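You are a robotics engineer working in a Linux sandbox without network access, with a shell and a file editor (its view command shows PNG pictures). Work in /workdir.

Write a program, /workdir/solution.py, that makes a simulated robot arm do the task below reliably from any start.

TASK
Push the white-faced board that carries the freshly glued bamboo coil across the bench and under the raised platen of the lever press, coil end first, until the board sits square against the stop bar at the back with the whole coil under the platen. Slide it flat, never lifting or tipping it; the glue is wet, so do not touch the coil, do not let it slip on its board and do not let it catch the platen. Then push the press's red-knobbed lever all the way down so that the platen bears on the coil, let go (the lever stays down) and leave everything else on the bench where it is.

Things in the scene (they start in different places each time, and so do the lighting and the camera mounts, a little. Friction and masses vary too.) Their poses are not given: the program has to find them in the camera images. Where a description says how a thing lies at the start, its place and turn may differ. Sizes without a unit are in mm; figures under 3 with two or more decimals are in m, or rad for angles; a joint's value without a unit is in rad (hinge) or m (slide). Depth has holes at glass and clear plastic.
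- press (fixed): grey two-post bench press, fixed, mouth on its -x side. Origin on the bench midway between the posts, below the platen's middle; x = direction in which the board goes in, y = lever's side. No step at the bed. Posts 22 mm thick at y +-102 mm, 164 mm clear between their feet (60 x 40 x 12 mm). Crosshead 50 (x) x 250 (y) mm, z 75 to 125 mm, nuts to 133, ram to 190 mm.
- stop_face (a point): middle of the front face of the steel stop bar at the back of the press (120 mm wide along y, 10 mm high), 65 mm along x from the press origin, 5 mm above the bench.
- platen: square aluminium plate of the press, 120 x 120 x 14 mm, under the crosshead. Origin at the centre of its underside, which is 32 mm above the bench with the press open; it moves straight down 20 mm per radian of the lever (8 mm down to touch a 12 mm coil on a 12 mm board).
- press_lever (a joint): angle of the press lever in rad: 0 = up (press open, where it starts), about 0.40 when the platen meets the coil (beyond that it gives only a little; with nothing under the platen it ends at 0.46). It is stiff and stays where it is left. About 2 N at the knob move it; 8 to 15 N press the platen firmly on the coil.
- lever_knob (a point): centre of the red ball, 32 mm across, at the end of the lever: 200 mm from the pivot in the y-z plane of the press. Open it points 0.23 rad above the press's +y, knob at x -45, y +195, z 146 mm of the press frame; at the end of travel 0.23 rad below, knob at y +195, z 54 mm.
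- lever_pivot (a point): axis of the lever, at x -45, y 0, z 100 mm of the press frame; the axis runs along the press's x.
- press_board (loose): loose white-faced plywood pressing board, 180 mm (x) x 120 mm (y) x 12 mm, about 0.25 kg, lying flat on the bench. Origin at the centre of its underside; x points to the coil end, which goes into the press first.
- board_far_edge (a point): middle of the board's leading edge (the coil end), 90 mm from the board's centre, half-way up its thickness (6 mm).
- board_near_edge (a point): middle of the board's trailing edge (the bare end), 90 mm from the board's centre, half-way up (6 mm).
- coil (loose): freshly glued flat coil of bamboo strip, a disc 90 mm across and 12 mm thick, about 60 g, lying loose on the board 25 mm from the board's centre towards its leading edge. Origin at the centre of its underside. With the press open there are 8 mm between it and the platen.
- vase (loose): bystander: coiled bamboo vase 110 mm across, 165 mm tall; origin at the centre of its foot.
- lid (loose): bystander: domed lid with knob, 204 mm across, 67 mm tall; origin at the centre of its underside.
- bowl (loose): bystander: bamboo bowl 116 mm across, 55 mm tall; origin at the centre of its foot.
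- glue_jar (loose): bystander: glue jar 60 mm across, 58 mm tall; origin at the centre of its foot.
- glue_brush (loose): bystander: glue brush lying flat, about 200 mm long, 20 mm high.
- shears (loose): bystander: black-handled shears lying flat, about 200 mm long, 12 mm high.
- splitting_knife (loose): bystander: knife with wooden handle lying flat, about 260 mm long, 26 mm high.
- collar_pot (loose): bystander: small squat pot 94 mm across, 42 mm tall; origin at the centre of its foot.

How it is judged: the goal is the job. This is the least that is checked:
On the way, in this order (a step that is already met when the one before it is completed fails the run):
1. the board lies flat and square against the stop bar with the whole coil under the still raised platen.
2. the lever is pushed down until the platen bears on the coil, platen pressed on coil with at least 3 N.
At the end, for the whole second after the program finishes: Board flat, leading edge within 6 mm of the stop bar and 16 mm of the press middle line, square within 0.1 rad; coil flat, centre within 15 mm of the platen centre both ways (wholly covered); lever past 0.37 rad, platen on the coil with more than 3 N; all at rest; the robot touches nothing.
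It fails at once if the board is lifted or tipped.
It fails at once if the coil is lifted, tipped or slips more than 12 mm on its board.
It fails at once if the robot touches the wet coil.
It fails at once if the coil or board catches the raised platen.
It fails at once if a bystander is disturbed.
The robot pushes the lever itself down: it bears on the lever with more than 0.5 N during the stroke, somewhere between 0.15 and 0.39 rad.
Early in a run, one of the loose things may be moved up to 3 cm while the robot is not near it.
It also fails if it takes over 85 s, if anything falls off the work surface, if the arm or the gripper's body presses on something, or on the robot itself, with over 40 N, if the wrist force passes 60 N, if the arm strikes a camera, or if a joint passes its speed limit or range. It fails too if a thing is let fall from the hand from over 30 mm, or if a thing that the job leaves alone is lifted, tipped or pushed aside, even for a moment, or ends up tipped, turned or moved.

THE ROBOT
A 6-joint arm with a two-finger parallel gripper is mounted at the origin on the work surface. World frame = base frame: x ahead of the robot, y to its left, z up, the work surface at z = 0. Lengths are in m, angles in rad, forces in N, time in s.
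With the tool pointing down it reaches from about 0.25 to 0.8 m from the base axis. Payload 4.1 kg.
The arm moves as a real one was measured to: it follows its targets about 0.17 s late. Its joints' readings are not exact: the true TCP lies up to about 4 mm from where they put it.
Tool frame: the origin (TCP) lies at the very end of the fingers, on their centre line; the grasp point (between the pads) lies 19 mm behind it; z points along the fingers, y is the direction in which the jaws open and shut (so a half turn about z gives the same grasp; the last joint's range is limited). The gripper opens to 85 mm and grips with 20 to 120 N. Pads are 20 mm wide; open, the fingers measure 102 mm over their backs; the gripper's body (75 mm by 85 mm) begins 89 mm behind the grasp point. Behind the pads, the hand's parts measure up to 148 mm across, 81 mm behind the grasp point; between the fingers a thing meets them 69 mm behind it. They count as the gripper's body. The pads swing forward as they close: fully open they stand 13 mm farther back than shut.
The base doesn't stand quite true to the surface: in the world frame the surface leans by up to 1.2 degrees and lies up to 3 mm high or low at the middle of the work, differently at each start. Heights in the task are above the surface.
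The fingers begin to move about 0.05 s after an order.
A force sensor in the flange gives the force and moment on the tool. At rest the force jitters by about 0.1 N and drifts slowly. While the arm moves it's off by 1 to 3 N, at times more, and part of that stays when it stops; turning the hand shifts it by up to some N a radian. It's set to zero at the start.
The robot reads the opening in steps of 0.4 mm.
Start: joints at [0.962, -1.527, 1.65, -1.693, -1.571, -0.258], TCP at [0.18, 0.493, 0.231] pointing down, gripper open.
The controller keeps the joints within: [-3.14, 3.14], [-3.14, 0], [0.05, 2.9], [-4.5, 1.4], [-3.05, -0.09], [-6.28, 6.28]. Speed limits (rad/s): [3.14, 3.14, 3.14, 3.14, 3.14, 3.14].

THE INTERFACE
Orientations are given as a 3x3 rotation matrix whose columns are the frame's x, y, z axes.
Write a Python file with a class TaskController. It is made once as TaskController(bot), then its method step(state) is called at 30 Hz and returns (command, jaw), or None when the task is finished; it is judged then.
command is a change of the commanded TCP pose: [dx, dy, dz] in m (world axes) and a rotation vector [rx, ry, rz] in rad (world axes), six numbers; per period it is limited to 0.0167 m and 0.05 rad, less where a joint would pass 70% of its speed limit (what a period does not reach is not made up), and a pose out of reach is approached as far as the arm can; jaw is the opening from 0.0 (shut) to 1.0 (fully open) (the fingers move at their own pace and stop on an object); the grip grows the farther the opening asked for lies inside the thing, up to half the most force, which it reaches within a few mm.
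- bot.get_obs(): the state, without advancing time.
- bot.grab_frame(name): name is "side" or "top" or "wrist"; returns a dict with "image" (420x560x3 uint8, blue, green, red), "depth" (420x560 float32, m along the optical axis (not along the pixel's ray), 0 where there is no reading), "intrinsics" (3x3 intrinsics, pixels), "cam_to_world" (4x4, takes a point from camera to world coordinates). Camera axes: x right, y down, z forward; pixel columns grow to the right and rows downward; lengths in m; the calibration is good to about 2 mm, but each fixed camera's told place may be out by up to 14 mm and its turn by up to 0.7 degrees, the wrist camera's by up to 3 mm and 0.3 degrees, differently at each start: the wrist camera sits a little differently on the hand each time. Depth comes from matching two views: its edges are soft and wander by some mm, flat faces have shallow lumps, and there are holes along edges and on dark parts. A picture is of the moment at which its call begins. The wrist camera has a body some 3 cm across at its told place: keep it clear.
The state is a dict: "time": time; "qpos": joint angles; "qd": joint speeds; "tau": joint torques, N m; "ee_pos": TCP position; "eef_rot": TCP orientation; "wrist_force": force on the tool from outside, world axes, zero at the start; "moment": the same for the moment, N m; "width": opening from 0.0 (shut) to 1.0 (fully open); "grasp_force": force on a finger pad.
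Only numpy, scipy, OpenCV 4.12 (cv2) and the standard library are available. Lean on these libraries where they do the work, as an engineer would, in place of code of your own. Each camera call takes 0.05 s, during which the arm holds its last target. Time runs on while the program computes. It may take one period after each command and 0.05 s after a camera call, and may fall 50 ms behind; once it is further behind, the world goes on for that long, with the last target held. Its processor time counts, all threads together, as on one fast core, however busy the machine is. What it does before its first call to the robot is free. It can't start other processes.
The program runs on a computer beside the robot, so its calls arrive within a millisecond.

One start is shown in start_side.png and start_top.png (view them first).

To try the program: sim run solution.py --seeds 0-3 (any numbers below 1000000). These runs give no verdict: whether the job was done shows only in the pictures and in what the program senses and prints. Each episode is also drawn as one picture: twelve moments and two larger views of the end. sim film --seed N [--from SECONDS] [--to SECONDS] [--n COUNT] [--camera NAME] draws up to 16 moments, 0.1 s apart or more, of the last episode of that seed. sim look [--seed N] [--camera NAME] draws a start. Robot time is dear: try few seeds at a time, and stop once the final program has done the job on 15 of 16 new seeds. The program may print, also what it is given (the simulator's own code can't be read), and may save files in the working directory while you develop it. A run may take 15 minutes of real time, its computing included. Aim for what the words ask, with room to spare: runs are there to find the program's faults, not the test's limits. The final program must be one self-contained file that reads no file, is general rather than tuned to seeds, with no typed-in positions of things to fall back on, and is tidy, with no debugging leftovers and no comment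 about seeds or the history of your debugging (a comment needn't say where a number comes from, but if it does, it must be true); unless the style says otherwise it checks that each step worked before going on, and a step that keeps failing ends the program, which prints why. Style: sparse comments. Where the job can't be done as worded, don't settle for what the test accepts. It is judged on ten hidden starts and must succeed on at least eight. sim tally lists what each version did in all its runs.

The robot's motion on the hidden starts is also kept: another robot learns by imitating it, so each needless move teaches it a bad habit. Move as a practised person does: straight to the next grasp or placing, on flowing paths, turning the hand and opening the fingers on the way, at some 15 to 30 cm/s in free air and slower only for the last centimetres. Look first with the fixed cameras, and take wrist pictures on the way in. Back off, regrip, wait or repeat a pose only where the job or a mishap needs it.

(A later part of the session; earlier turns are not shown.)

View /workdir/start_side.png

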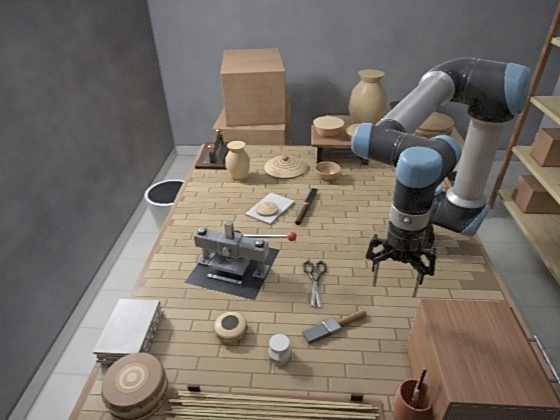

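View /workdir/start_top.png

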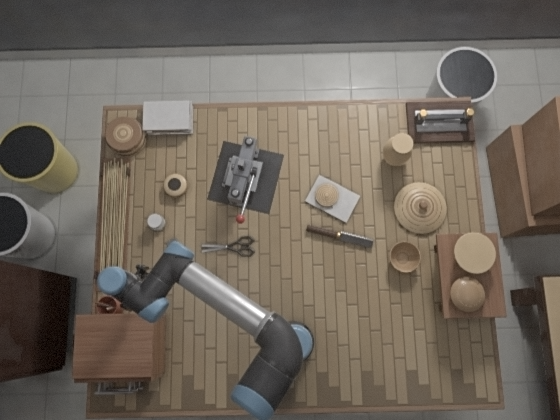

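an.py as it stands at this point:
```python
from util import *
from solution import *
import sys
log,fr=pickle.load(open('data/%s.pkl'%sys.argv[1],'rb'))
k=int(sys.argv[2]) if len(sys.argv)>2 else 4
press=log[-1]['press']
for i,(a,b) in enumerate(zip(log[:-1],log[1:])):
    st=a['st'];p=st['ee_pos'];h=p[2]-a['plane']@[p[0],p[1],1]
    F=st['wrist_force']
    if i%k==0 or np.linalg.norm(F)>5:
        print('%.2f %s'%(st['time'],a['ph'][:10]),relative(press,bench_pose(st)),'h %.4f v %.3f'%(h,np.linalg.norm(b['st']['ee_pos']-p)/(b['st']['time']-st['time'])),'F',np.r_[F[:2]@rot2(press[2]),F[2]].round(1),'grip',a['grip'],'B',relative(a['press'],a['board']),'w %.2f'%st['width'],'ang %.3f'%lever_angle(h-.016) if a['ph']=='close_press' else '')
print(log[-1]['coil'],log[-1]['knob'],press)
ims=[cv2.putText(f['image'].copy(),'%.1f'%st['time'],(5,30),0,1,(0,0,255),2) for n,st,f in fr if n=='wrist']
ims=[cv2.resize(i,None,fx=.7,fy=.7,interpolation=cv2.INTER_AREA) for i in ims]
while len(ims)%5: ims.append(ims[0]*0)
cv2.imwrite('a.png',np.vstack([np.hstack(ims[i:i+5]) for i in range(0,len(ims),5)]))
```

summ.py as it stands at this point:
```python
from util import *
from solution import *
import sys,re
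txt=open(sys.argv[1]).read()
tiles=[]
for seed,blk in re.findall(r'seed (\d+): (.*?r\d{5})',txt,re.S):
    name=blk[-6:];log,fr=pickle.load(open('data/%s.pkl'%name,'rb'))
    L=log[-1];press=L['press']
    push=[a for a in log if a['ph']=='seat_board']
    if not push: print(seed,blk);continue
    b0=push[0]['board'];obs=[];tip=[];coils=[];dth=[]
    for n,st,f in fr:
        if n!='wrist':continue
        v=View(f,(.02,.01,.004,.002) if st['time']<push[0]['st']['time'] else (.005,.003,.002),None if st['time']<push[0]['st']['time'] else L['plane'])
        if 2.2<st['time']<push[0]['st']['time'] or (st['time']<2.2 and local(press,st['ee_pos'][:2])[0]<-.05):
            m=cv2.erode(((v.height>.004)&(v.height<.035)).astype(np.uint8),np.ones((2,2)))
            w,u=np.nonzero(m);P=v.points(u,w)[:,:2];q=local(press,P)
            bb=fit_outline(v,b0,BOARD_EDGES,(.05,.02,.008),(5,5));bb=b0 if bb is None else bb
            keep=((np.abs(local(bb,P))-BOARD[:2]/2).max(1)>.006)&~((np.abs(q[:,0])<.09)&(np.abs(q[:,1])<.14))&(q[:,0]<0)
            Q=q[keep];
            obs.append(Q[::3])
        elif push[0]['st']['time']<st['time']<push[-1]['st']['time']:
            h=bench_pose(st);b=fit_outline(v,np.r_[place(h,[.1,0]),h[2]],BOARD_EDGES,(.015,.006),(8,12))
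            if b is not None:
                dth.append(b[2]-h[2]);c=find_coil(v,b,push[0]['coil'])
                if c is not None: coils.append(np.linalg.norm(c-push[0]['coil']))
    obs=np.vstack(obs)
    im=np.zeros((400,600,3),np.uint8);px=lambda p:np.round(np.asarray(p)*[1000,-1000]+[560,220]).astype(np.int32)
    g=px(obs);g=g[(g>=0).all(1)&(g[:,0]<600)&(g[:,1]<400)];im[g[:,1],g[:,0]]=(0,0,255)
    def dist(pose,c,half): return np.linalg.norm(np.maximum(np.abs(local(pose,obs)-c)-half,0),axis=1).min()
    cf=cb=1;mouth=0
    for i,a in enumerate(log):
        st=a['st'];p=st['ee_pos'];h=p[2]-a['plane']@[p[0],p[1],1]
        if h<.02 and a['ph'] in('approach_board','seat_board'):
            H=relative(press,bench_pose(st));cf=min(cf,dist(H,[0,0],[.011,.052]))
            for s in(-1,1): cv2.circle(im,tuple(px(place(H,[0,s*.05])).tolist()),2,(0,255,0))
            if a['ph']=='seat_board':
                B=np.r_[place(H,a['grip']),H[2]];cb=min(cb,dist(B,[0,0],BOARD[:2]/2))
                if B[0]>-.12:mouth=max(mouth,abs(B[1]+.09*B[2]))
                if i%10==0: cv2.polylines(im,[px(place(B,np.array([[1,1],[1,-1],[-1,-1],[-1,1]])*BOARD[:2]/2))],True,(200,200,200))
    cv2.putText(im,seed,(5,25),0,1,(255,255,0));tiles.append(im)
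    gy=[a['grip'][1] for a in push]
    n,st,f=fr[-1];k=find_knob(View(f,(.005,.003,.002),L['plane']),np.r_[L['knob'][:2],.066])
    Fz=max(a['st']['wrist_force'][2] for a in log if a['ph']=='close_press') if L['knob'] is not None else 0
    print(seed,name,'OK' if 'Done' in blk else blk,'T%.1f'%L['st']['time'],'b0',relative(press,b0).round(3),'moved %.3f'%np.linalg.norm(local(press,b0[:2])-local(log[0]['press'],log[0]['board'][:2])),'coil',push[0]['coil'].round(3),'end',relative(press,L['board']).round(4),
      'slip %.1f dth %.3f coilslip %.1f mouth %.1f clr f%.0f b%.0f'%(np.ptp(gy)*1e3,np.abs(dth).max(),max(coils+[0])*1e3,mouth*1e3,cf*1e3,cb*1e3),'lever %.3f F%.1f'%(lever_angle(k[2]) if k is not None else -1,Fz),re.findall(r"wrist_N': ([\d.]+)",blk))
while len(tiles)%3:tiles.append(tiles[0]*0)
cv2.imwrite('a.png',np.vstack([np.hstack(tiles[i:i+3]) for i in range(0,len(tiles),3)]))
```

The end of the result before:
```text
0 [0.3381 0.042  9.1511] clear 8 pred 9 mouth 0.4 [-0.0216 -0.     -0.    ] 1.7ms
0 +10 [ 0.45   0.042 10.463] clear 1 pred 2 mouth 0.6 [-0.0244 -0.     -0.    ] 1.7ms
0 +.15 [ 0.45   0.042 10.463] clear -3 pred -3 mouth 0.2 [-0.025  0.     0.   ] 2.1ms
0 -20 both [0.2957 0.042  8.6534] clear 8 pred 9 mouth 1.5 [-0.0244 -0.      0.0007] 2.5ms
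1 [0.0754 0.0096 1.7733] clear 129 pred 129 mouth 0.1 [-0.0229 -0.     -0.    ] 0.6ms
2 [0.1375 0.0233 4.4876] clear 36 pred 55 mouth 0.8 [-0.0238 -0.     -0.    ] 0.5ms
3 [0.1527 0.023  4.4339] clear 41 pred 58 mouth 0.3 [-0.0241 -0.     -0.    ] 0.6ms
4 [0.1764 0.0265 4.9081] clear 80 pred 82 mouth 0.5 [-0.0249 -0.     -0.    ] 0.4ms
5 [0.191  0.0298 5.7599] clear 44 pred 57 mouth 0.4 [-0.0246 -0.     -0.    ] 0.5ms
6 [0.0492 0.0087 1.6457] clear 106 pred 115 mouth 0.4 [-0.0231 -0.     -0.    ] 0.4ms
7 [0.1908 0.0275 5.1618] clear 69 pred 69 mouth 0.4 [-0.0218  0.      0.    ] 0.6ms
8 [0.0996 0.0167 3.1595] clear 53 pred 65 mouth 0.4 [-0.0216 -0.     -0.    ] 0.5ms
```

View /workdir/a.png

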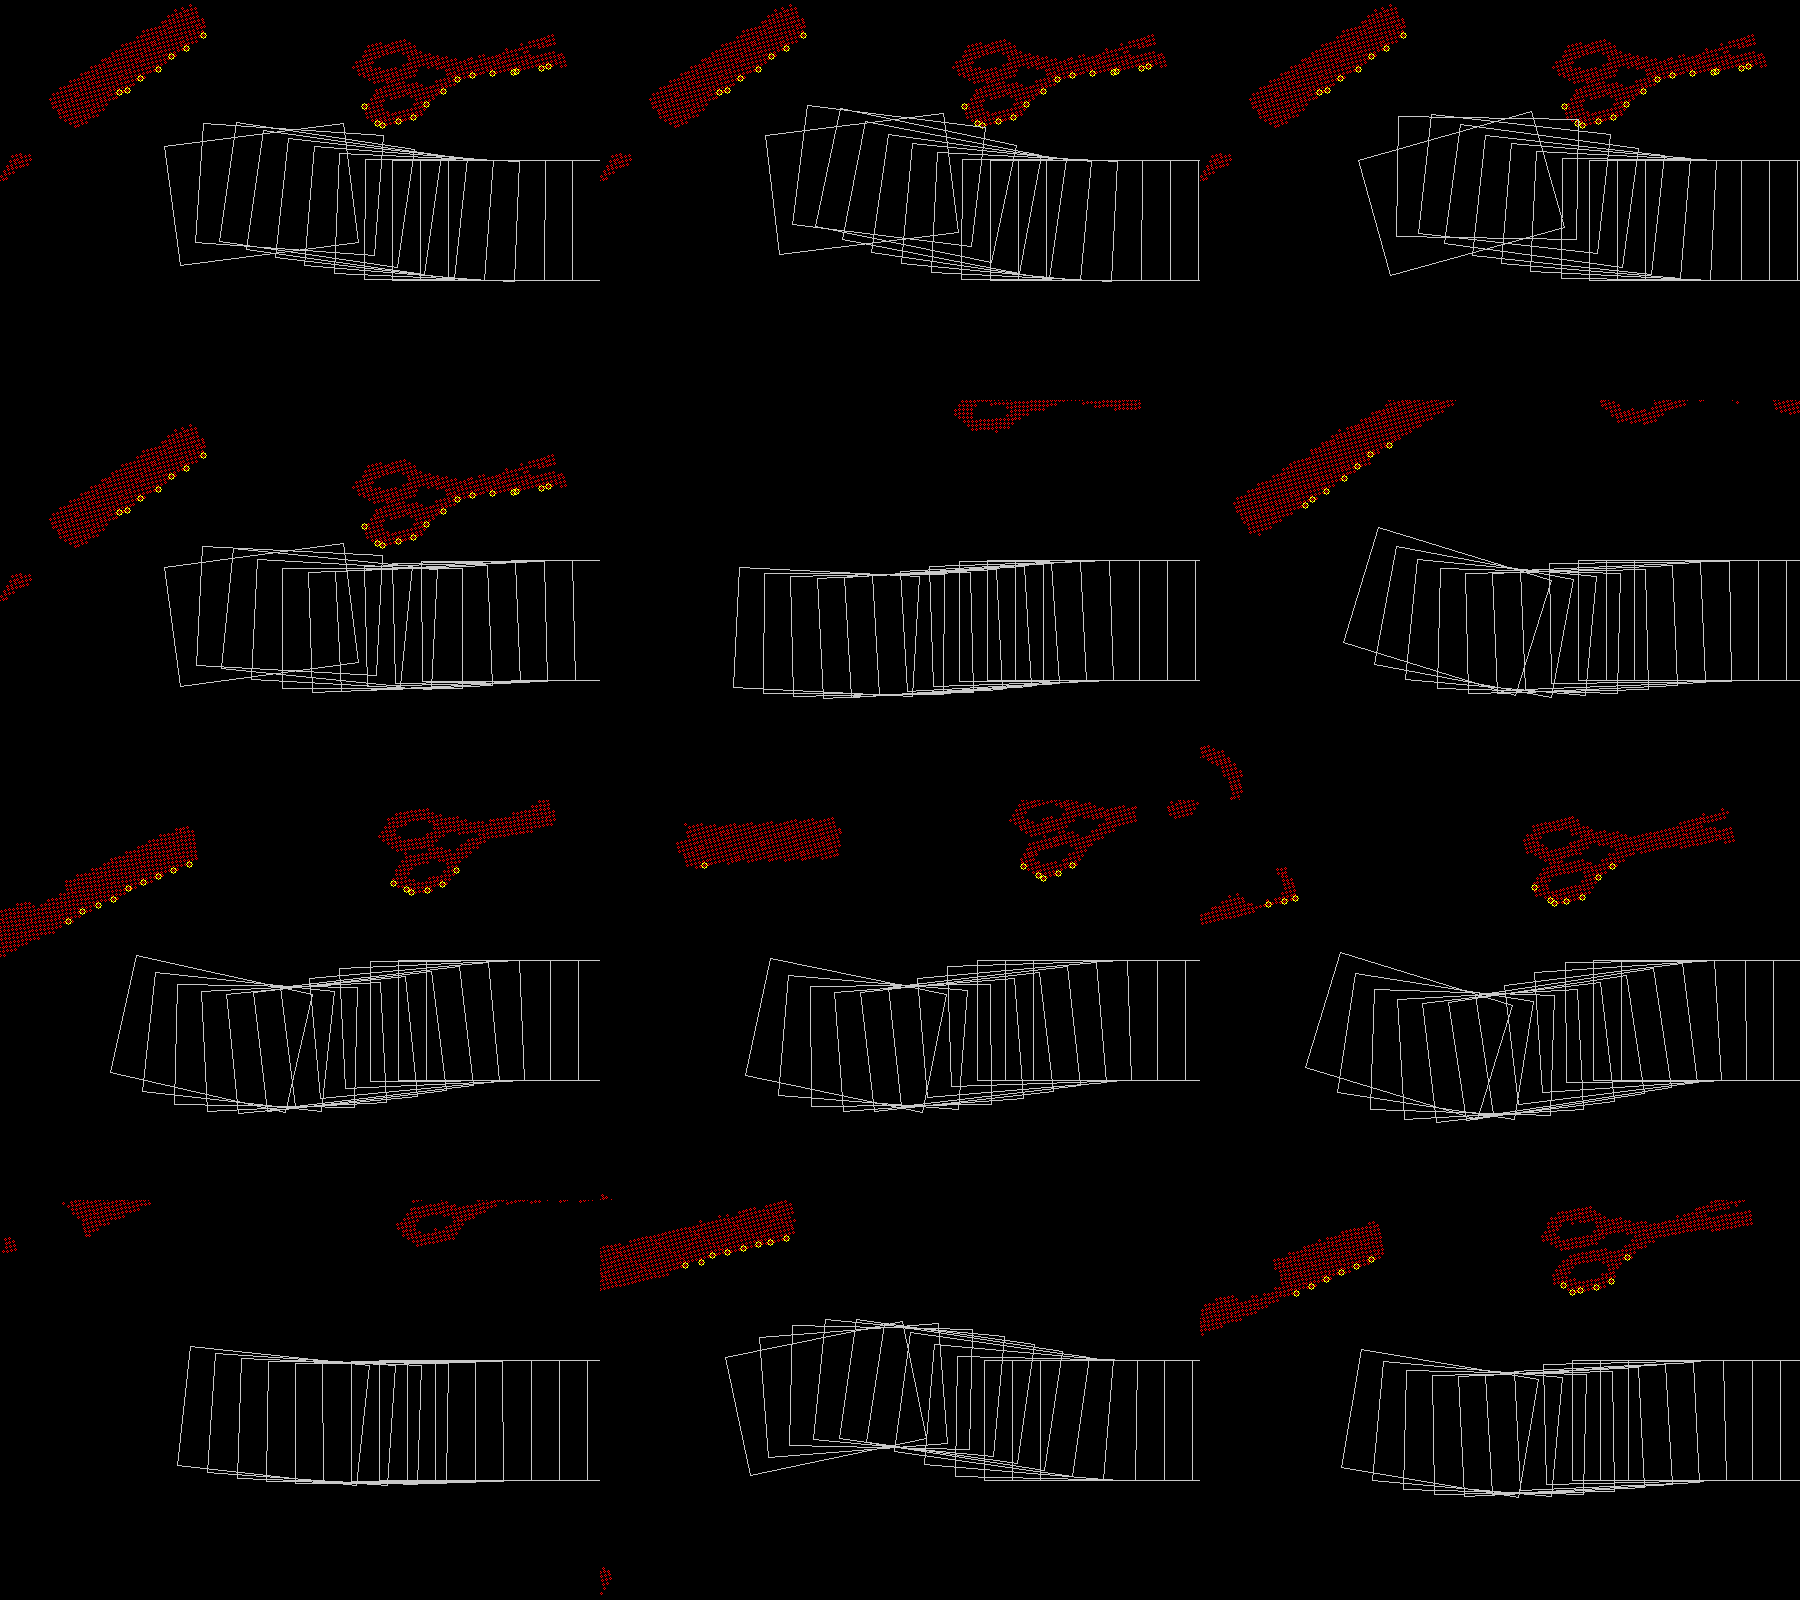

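```bash
cd /workdir; python3 - <<'E'
s=open('summ.py').read()
i=s.index("            m=cv2.erode");j=s.index("        elif push[0]")
s=s[:i]+'''            bb=fit_outline(v,b0,BOARD_EDGES,(.06,.03,.008),(20,28))
            if bb is not None: obs.append(local(press,find_clutter(v,press,bb)))
'''+s[j:]
open('summ.py','w').write(s)
E
cat solution.py tail.py > dev.py; sim run dev.py --seeds 0 > o2.txt;  sim run dev.py --seeds 9-16 >> o2.txt; python3 summ.py o2.txt; sim tally | tail -2; cp a.png b.png; python3 an.py r74633 3 | awk '$1>3.3'
```

View /workdir/b.png

```text
0 r74633 OK T12.6 b0 [-0.303  0.021  0.162] moved 0.004 coil [0.025 0.002] end [-0.0242 -0.0021  0.0001] slip 2.0 dth 0.004 coilslip 1.3 mouth 3.1 clr f41 b12 lever 0.406 F14.7 ['15.95']
9 r93652 OK T12.7 b0 [-0.31   0.021  0.296] moved 0.007 coil [ 0.022 -0.   ] end [-0.0245 -0.002  -0.002 ] slip 0.3 dth 0.003 coilslip 0.9 mouth 2.5 clr f103 b61 lever 0.408 F14.0 ['15.53']
10 r15993 OK T12.8 b0 [-0.324 -0.033  0.243] moved 0.010 coil [0.024 0.001] end [-0.0245 -0.0012  0.0024] slip 0.3 dth 0.008 coilslip 0.6 mouth 3.4 clr f130 b122 lever 0.407 F14.8 ['15.63']
11 r37362 OK T12.8 b0 [-0.351  0.018 -0.25 ] moved 0.009 coil [0.017 0.001] end [-0.0254 -0.0025 -0.0032] slip 2.9 dth 0.004 coilslip 0.3 mouth 3.3 clr f69 b68 lever 0.407 F14.8 ['15.59']
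12 r39400 OK T13.3 b0 [-0.336 -0.03  -0.262] moved 0.004 coil [0.027 0.002] end [-0.0247 -0.0027 -0.0085] slip 2.3 dth 0.009 coilslip 1.1 mouth 2.8 clr f131 b124 lever 0.407 F13.4 ['14.79']
13 r08712 OK T13.5 b0 [-0.355  0.023 -0.351] moved 0.003 coil [ 0.016 -0.002] end [-0.0243  0.      0.0054] slip 2.0 dth 0.003 coilslip 1.2 mouth 2.7 clr f0 b0 lever 0.405 F15.4 ['16.5']
14 r61866 OK T13.2 b0 [-0.316 -0.005  0.155] moved 0.003 coil [0.024 0.   ] end [-0.0246 -0.0013  0.0002] slip 0.5 dth 0.002 coilslip 0.3 mouth 1.8 clr f23 b54 lever 0.406 F14.1 ['15.56']
15 r55167 OK T13.2 b0 [-0.321 -0.033 -0.108] moved 0.004 coil [0.025 0.002] end [-0.0242 -0.0021  0.0002] slip 1.6 dth 0.003 coilslip 1.1 mouth 3.1 clr f175 b185 lever 0.406 F14.1 ['14.71']
16 r61982 OK T12.8 b0 [-0.317 -0.044  0.254] moved 0.006 coil [0.023 0.001] end [-0.0252 -0.002  -0.0065] slip 1.1 dth 0.003 coilslip 0.9 mouth 3.5 clr f92 b68 lever 0.404 F14.4 ['15.73']
version 5, dev.py: 9 runs, on seeds 0,9-16; peak wrist force 16 N, highest fall 0 mm, largest shift of a thing to be left alone 0 mm
The program as it stands hasn't run.
3.45 approach_b [-0.4203  0.0012  0.1624] h 0.0827 v 0.244 F [-0.8  2.8 -0.7] grip [0.1 0. ] B [-0.3027  0.023   0.1619] w 1.00 
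3.55 approach_b [-0.4212  0.0012  0.1624] h 0.0584 v 0.241 F [-1.2  2.  -0.4] grip [0.1 0. ] B [-0.3027  0.023   0.1619] w 1.00 
3.65 approach_b [-0.4204  0.0016  0.1624] h 0.0356 v 0.197 F [-0.6  3.  -0.5] grip [0.1 0. ] B [-0.3027  0.023   0.1619] w 1.00 
3.75 approach_b [-0.4187  0.0021  0.162 ] h 0.0177 v 0.145 F [-0.5  2.5 -0.7] grip [0.1 0. ] B [-0.3027  0.023   0.1619] w 1.00 
3.85 approach_b [-0.4159  0.0028  0.1619] h 0.0051 v 0.101 F [-0.9  2.3  0.1] grip [0.1 0. ] B [-0.3027  0.023   0.1619] w 1.00 
3.95 approach_b [-0.4121  0.0035  0.1619] h -0.0030 v 0.067 F [-0.5  2.7 -0.3] grip [0.1 0. ] B [-0.3027  0.023   0.1619] w 1.00 
4.05 seat_board [-0.4079  0.0042  0.1619] h -0.0069 v 0.042 F [-0.6  2.5 -0.1] grip [0.1 0. ] B [-0.3027  0.023   0.1619] w 1.00 
4.15 seat_board [-0.4043  0.005   0.1603] h -0.0083 v 0.037 F [-0.7  2.4  0.1] grip [0.1 0. ] B [-0.3027  0.023   0.1619] w 1.00 
4.25 seat_board [-0.401   0.0068  0.151 ] h -0.0088 v 0.042 F [-1.   1.6  0.4] grip [0.1 0. ] B [-0.3027  0.023   0.1619] w 1.00 
4.35 seat_board [-0.3979  0.0101  0.1304] h -0.0089 v 0.050 F [-1.8  1.6  0. ] grip [0.1 0. ] B [-0.3027  0.023   0.1619] w 1.00 
4.45 seat_board [-0.3948  0.0143  0.1019] h -0.0089 v 0.062 F [-1.   1.1  0.2] grip [0.1 0. ] B [-0.3027  0.023   0.1619] w 1.00 
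4.60 seat_board [-0.3875  0.023   0.0394] h -0.0091 v 0.084 F [-0.2  1.   0.5] grip [ 0.0974 -0.0018] B [-0.295   0.0253  0.0779] w 1.00 
4.70 seat_board [-0.3803  0.0289 -0.0093] h -0.0092 v 0.112 F [-1.8  0.8 -0.2] grip [ 0.0974 -0.0018] B [-0.295   0.0253  0.0779] w 1.00 
4.80 seat_board [-0.37    0.0341 -0.0624] h -0.0092 v 0.119 F [-1.2  0.6 -0.9] grip [ 0.0974 -0.0018] B [-0.295   0.0253  0.0779] w 1.00 
4.90 seat_board [-0.3585  0.0367 -0.1037] h -0.0091 v 0.119 F [-1.1 -0.2 -0.3] grip [ 0.0974 -0.0018] B [-0.295   0.0253  0.0779] w 1.00 
5.05 seat_board [-0.3407  0.0363 -0.1344] h -0.0091 v 0.113 F [-1.5 -0.  -0.6] grip [ 0.0975 -0.0018] B [-0.2578  0.0259 -0.1135] w 1.00 
5.15 seat_board [-0.3292  0.0342 -0.1393] h -0.0091 v 0.121 F [-1.5  0.8 -1. ] grip [ 0.0975 -0.0018] B [-0.2578  0.0259 -0.1135] w 1.00 
5.25 seat_board [-0.3175  0.0312 -0.1365] h -0.0091 v 0.122 F [-2.1 -0.4 -0.3] grip [ 0.0975 -0.0018] B [-0.2578  0.0259 -0.1135] w 1.00 
5.35 seat_board [-0.3058  0.0279 -0.1293] h -0.0090 v 0.126 F [-0.6 -0.3  0.3] grip [ 0.0975 -0.002 ] B [-0.2093  0.0154 -0.1256] w 1.00 
5.50 seat_board [-0.2884  0.023  -0.1146] h -0.0090 v 0.121 F [-1.7  0.4 -0.2] grip [ 0.0975 -0.002 ] B [-0.2093  0.0154 -0.1256] w 1.00 
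5.60 seat_board [-0.2768  0.0196 -0.1028] h -0.0089 v 0.123 F [-0.9  0.4  0.1] grip [ 0.0975 -0.002 ] B [-0.2093  0.0154 -0.1256] w 1.00 
5.70 seat_board [-0.265   0.0162 -0.089 ] h -0.0089 v 0.123 F [-1.1  0.2  0.1] grip [ 0.0975 -0.002 ] B [-0.2093  0.0154 -0.1256] w 1.00 
5.85 seat_board [-0.2473  0.0109 -0.065 ] h -0.0089 v 0.117 F [-1.6  0.4  0.2] grip [ 0.0974 -0.002 ] B [-0.1641  0.0069 -0.0811] w 1.00 
5.95 seat_board [-0.2357  0.0075 -0.0474] h -0.0089 v 0.124 F [-0.9 -0.2  0.5] grip [ 0.0974 -0.002 ] B [-0.1641  0.0069 -0.0811] w 1.00 
6.05 seat_board [-0.2238  0.0041 -0.0294] h -0.0089 v 0.123 F [-1.1  0.7  0.4] grip [ 0.0974 -0.002 ] B [-0.1641  0.0069 -0.0811] w 1.00 
6.20 seat_board [-0.2054  0.0008 -0.0099] h -0.0090 v 0.111 F [-0.1  0.6  0.3] grip [ 0.0975 -0.0019] B [-0.1183  0.0005 -0.017 ] w 1.00 
6.30 seat_board [-0.194  -0.0002 -0.004 ] h -0.0090 v 0.121 F [-1.8  1.3  0.2] grip [ 0.0975 -0.0019] B [-0.1183  0.0005 -0.017 ] w 1.00 
6.40 seat_board [-0.1819 -0.0005 -0.0015] h -0.0090 v 0.121 F [-1.2  1.1 -0.7] grip [ 0.0975 -0.0019] B [-0.1183  0.0005 -0.017 ] w 1.00 
6.50 seat_board [-0.1699 -0.0007 -0.0006] h -0.0090 v 0.119 F [-1.3  1.5 -0.7] grip [ 0.0976 -0.0017] B [-0.0722 -0.0005  0.002 ] w 1.00 
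6.65 seat_board [-0.1534 -0.0007 -0.0001] h -0.0090 v 0.092 F [-1.   0.5 -0. ] grip [ 0.0976 -0.0017] B [-0.0722 -0.0005  0.002 ] w 1.00 
6.75 seat_board [-0.1448 -0.0007  0.0001] h -0.0090 v 0.071 F [-0.7  0.9  0. ] grip [ 0.0976 -0.0017] B [-0.0722 -0.0005  0.002 ] w 1.00 
6.85 seat_board [-0.1384 -0.0007  0.0001] h -0.0090 v 0.053 F [-0.6  0.4 -0.1] grip [ 0.0976 -0.0017] B [-0.0722 -0.0005  0.002 ] w 1.00 
7.00 seat_board [-0.1317 -0.0007  0.0001] h -0.0090 v 0.031 F [-0.4  1.1 -0.5] grip [ 0.0977 -0.0014] B [-0.0377 -0.0016 -0.0022] w 1.00 
7.10 seat_board [-0.1289 -0.0006 -0.0001] h -0.0090 v 0.024 F [-0.6  1.1 -0.1] grip [ 0.0977 -0.0014] B [-0.0377 -0.0016 -0.0022] w 1.00 
7.20 seat_board [-0.1266 -0.0006 -0.0003] h -0.0090 v 0.018 F [-0.6  0.9 -0.2] grip [ 0.0977 -0.0014] B [-0.0377 -0.0016 -0.0022] w 1.00 
7.30 seat_board [-0.125  -0.0005 -0.0005] h -0.0090 v 0.013 F [-1.1  0.7 -0.2] grip [ 0.0977 -0.0014] B [-0.0377 -0.0016 -0.0022] w 1.00 
7.40 seat_board [-0.1239 -0.0005 -0.0006] h -0.0090 v 0.010 F [-1.2  0.7  0.2] grip [ 0.0977 -0.0014] B [-0.0377 -0.0016 -0.0022] w 1.00 
7.50 seat_board [-0.1229 -0.0004 -0.0007] h -0.0090 v 0.009 F [-1.2  0.5  0.1] grip [ 0.0977 -0.0014] B [-0.0377 -0.0016 -0.0022] w 1.00 
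7.60 seat_board [-0.1221 -0.0004 -0.0007] h -0.0090 v 0.009 F [-1.   0.6 -0.1] grip [ 0.0977 -0.0014] B [-0.0377 -0.0016 -0.0022] w 1.00 
7.70 seat_board [-0.1214 -0.0004 -0.0008] h -0.0090 v 0.002 F [-4.5  1.2  1.2] grip [ 0.0977 -0.0014] B [-0.0377 -0.0016 -0.0022] w 1.00 
7.73 seat_board [-0.1214 -0.0004 -0.0009] h -0.0090 v 0.002 F [-6.3  1.6  2.2] grip [ 0.0977 -0.0014] B [-0.0377 -0.0016 -0.0022] w 1.00 
7.77 approach_k [-0.1213 -0.0004 -0.001 ] h -0.0090 v 0.003 F [-8.5  2.   2.8] grip [ 0.0971 -0.0017] B [-0.0242 -0.0021  0.0001] w 1.00 
7.85 approach_k [-0.1216 -0.0004 -0.001 ] h -0.0090 v 0.005 F [-3.3  1.1  0.9] grip [ 0.0971 -0.0017] B [-0.0242 -0.0021  0.0001] w 1.00 
7.95 approach_k [-0.1234 -0.0003 -0.0006] h -0.0086 v 0.046 F [ 0.5  1.  -0.3] grip [ 0.0971 -0.0017] B [-0.0242 -0.0021  0.0001] w 1.00 
8.05 approach_k [-0.1279  0.0002 -0.0007] h -0.0047 v 0.095 F [ 0.7  0.8 -1.5] grip [ 0.0971 -0.0017] B [-0.0242 -0.0021  0.0001] w 1.00 
8.15 approach_k [-0.1322  0.0018 -0.0009] h 0.0060 v 0.162 F [-0.6  1.  -1.3] grip [ 0.0971 -0.0017] B [-0.0242 -0.0021  0.0001] w 1.00 
8.25 approach_k [-0.1348  0.0061 -0.001 ] h 0.0237 v 0.225 F [-0.7  0.  -0.8] grip [ 0.0971 -0.0017] B [-0.0242 -0.0021  0.0001] w 1.00 
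8.35 approach_k [-0.1357  0.014  -0.0009] h 0.0460 v 0.256 F [-1.2  0.6 -0.1] grip [ 0.0971 -0.0017] B [-0.0242 -0.0021  0.0001] w 0.98 
8.45 approach_k [-0.1356  0.0252 -0.0009] h 0.0693 v 0.266 F [-0.3  1.1 -0. ] grip [ 0.0971 -0.0017] B [-0.0242 -0.0021  0.0001] w 0.81 
8.55 approach_k [-0.1345  0.0386 -0.0008] h 0.0923 v 0.270 F [-0.5  0.3 -0.6] grip [ 0.0971 -0.0017] B [-0.0242 -0.0021  0.0001] w 0.64 
8.65 approach_k [-0.1326  0.0538 -0.0008] h 0.1144 v 0.271 F [-1.7  0.  -1. ] grip [ 0.0971 -0.0017] B [-0.0242 -0.0021  0.0001] w 0.46 
8.75 approach_k [-0.1294  0.0702 -0.0008] h 0.1354 v 0.271 F [ 0.3 -0.3  0. ] grip [ 0.0971 -0.0017] B [-0.0242 -0.0021  0.0001] w 0.29 
8.90 approach_k [-0.1214  0.0979 -0.0009] h 0.1652 v 0.249 F [-0.4  1.6  0.9] grip [ 0.0971 -0.0017] B [-0.0242 -0.0021  0.0001] w 0.02 
9.00 approach_k [-0.1142  0.1165 -0.001 ] h 0.1813 v 0.270 F [-1.3  0.5  0.7] grip [ 0.0971 -0.0017] B [-0.0242 -0.0021  0.0001] w 0.00 
9.10 approach_k [-0.1035  0.1368 -0.001 ] h 0.1953 v 0.267 F [-0.9  1.   0.2] grip [ 0.0971 -0.0017] B [-0.0242 -0.0021  0.0001] w 0.00 
9.20 approach_k [-0.0898  0.1566 -0.0009] h 0.2047 v 0.243 F [-1.1  0.7  0.5] grip [ 0.0971 -0.0017] B [-0.0242 -0.0021  0.0001] w 0.00 
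9.30 approach_k [-0.074   0.1729 -0.0005] h 0.2066 v 0.199 F [-0.4  1.4  0.8] grip [ 0.0971 -0.0017] B [-0.0242 -0.0021  0.0001] w 0.00 
9.40 approach_k [-0.0607  0.1836 -0.0001] h 0.2001 v 0.152 F [-0.1  1.9  1.4] grip [ 0.0971 -0.0017] B [-0.0242 -0.0021  0.0001] w 0.00 
9.50 approach_k [-0.0527  0.189  -0.0001] h 0.1902 v 0.115 F [0.3 1.5 0.2] grip [ 0.0971 -0.0017] B [-0.0242 -0.0021  0.0001] w 0.00 
9.60 approach_k [-0.0488  0.1914 -0.0003] h 0.1809 v 0.084 F [-0.2  0.3  0.9] grip [ 0.0971 -0.0017] B [-0.0242 -0.0021  0.0001] w 0.00 
9.70 close_pres [-0.0471  0.1923 -0.0005] h 0.1735 v 0.059 F [-0.1  0.7  0.1] grip [ 0.0971 -0.0017] B [-0.0242 -0.0021  0.0001] w 0.00 ang -0.062
9.80 close_pres [-0.0465  0.1926 -0.0006] h 0.1685 v 0.040 F [0.1 0.9 0.4] grip [ 0.0971 -0.0017] B [-0.0242 -0.0021  0.0001] w 0.00 ang -0.036
9.90 close_pres [-0.0463  0.1925 -0.0006] h 0.1647 v 0.037 F [0.  1.3 0.5] grip [ 0.0971 -0.0017] B [-0.0242 -0.0021  0.0001] w 0.00 ang -0.016
10.00 close_pres [-0.0463  0.1926 -0.0007] h 0.1611 v 0.036 F [-0.1  0.9  0.3] grip [ 0.0971 -0.0017] B [-0.0242 -0.0021  0.0001] w 0.00 ang 0.003
10.10 close_pres [-0.0462  0.1931 -0.0007] h 0.1573 v 0.047 F [-0.3  2.9  3.6] grip [ 0.0971 -0.0017] B [-0.0242 -0.0021  0.0001] w 0.00 ang 0.022
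10.20 close_pres [-0.0461  0.194  -0.0006] h 0.1519 v 0.071 F [-0.2  3.4  3. ] grip [ 0.0971 -0.0017] B [-0.0242 -0.0021  0.0001] w 0.00 ang 0.049
10.30 close_pres [-0.0461  0.1951 -0.0005] h 0.1439 v 0.097 F [-0.2  2.8  3.7] grip [ 0.0971 -0.0017] B [-0.0242 -0.0021  0.0001] w 0.00 ang 0.090
10.40 close_pres [-0.046   0.1963 -0.0005] h 0.1336 v 0.112 F [0.4 3.3 3.1] grip [ 0.0971 -0.0017] B [-0.0242 -0.0021  0.0001] w 0.00 ang 0.142
10.50 close_pres [-0.046   0.1972 -0.0005] h 0.1223 v 0.110 F [0.  2.8 3.1] grip [ 0.0971 -0.0017] B [-0.0242 -0.0021  0.0001] w 0.00 ang 0.198
10.60 close_pres [-0.0461  0.1975 -0.0005] h 0.1118 v 0.093 F [0.1 2.2 2.6] grip [ 0.0971 -0.0017] B [-0.0242 -0.0021  0.0001] w 0.00 ang 0.251
10.70 close_pres [-0.0462  0.1973 -0.0006] h 0.1033 v 0.071 F [0.2 2.1 2.7] grip [ 0.0971 -0.0017] B [-0.0242 -0.0021  0.0001] w 0.00 ang 0.294
10.80 close_pres [-0.0462  0.197  -0.0006] h 0.0968 v 0.054 F [-0.4  2.8  2.2] grip [ 0.0971 -0.0017] B [-0.0242 -0.0021  0.0001] w 0.00 ang 0.326
10.90 close_pres [-0.0462  0.1965 -0.0005] h 0.0919 v 0.039 F [0.2 2.2 2.1] grip [ 0.0971 -0.0017] B [-0.0242 -0.0021  0.0001] w 0.00 ang 0.351
11.00 close_pres [-0.0462  0.1961 -0.0006] h 0.0885 v 0.030 F [0.4 2.2 1.6] grip [ 0.0971 -0.0017] B [-0.0242 -0.0021  0.0001] w 0.00 ang 0.368
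11.10 close_pres [-0.0462  0.1957 -0.0006] h 0.0858 v 0.022 F [-0.4  2.5  1.9] grip [ 0.0971 -0.0017] B [-0.0242 -0.0021  0.0001] w 0.00 ang 0.382
11.20 close_pres [-0.0462  0.1954 -0.0006] h 0.0839 v 0.015 F [0.2 2.8 1.8] grip [ 0.0971 -0.0017] B [-0.0242 -0.0021  0.0001] w 0.00 ang 0.391
11.30 close_pres [-0.0462  0.1951 -0.0006] h 0.0826 v 0.012 F [-0.2  2.8  2.1] grip [ 0.0971 -0.0017] B [-0.0242 -0.0021  0.0001] w 0.00 ang 0.398
11.40 close_pres [-0.0462  0.195  -0.0006] h 0.0815 v 0.009 F [-0.1  2.8  2.2] grip [ 0.0971 -0.0017] B [-0.0242 -0.0021  0.0001] w 0.00 ang 0.403
11.50 close_pres [-0.0462  0.1948 -0.0006] h 0.0807 v 0.009 F [0.1 2.8 1.6] grip [ 0.0971 -0.0017] B [-0.0242 -0.0021  0.0001] w 0.00 ang 0.408
11.60 close_pres [-0.0462  0.1947 -0.0006] h 0.0799 v 0.008 F [-0.2  3.4  3.7] grip [ 0.0971 -0.0017] B [-0.0242 -0.0021  0.0001] w 0.00 ang 0.412
11.63 close_pres [-0.0462  0.1946 -0.0006] h 0.0796 v 0.007 F [-0.7  4.   5.5] grip [ 0.0971 -0.0017] B [-0.0242 -0.0021  0.0001] w 0.00 ang 0.413
11.67 close_pres [-0.0461  0.1946 -0.0005] h 0.0794 v 0.007 F [-1.1  4.6  6.5] grip [ 0.0971 -0.0017] B [-0.0242 -0.0021  0.0001] w 0.00 ang 0.414
11.70 close_pres [-0.0461  0.1945 -0.0005] h 0.0791 v 0.006 F [-1.3  5.1  7.5] grip [ 0.0971 -0.0017] B [-0.0242 -0.0021  0.0001] w 0.00 ang 0.415
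11.73 close_pres [-0.0461  0.1945 -0.0005] h 0.0789 v 0.007 F [-1.5  5.3  9. ] grip [ 0.0971 -0.0017] B [-0.0242 -0.0021  0.0001] w 0.00 ang 0.416
11.77 close_pres [-0.0461  0.1945 -0.0005] h 0.0787 v 0.007 F [-2.1  6.3 10.3] grip [ 0.0971 -0.0017] B [-0.0242 -0.0021  0.0001] w 0.00 ang 0.418
11.80 close_pres [-0.0461  0.1944 -0.0004] h 0.0785 v 0.007 F [-2.1  6.8 11.8] grip [ 0.0971 -0.0017] B [-0.0242 -0.0021  0.0001] w 0.00 ang 0.419
11.83 close_pres [-0.0461  0.1944 -0.0004] h 0.0782 v 0.006 F [-2.6  7.7 12.8] grip [ 0.0971 -0.0017] B [-0.0242 -0.0021  0.0001] w 0.00 ang 0.420
11.87 close_pres [-0.0461  0.1943 -0.0004] h 0.0780 v 0.004 F [-3.1  8.4 14.2] grip [ 0.0971 -0.0017] B [-0.0242 -0.0021  0.0001] w 0.00 ang 0.421
11.90 close_pres [-0.0461  0.1943 -0.0004] h 0.0779 v 0.001 F [-3.   8.2 14.7] grip [ 0.0971 -0.0017] B [-0.0242 -0.0021  0.0001] w 0.00 ang 0.422
11.93 close_pres [-0.0461  0.1943 -0.0004] h 0.0779 v 0.009 F [-2.6  7.7 12.8] grip [ 0.0971 -0.0017] B [-0.0242 -0.0021  0.0001] w 0.00 ang 0.422
11.97 close_pres [-0.0461  0.1944 -0.0004] h 0.0782 v 0.022 F [-1.2  6.3  7.3] grip [ 0.0971 -0.0017] B [-0.0242 -0.0021  0.0001] w 0.00 ang 0.420
12.00 close_pres [-0.0462  0.1944 -0.0004] h 0.0789 v 0.039 F [-0.4  4.4  2.9] grip [ 0.0971 -0.0017] B [-0.0242 -0.0021  0.0001] w 0.00 ang 0.416
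12.10 close_pres [-0.0463  0.1942 -0.0007] h 0.0848 v 0.091 F [-0.2  0.9 -1.2] grip [ 0.0971 -0.0017] B [-0.0242 -0.0021  0.0001] w 0.00 ang 0.387
12.20 close_pres [-0.0462  0.194  -0.0007] h 0.0943 v 0.096 F [-0.2  0.7  0.3] grip [ 0.0971 -0.0017] B [-0.0242 -0.0021  0.0001] w 0.00 ang 0.339
12.30 close_pres [-0.0462  0.1939 -0.0007] h 0.1034 v 0.077 F [ 0.2  1.2 -0.4] grip [ 0.0971 -0.0017] B [-0.0242 -0.0021  0.0001] w 0.00 ang 0.293
12.40 close_pres [-0.0462  0.1939 -0.0007] h 0.1103 v 0.054 F [-0.   1.5 -0.5] grip [ 0.0971 -0.0017] B [-0.0242 -0.0021  0.0001] w 0.00 ang 0.258
12.50 close_pres [-0.0462  0.1939 -0.0006] h 0.1146 v 0.022 F [0.4 0.5 0.1] grip [ 0.0971 -0.0017] B [-0.0242 -0.0021  0.0001] w 0.00 ang 0.237
[0.0241 0.0015] [0.3598 0.2541 0.145 ] [0.5578 0.2459 1.2937]
```

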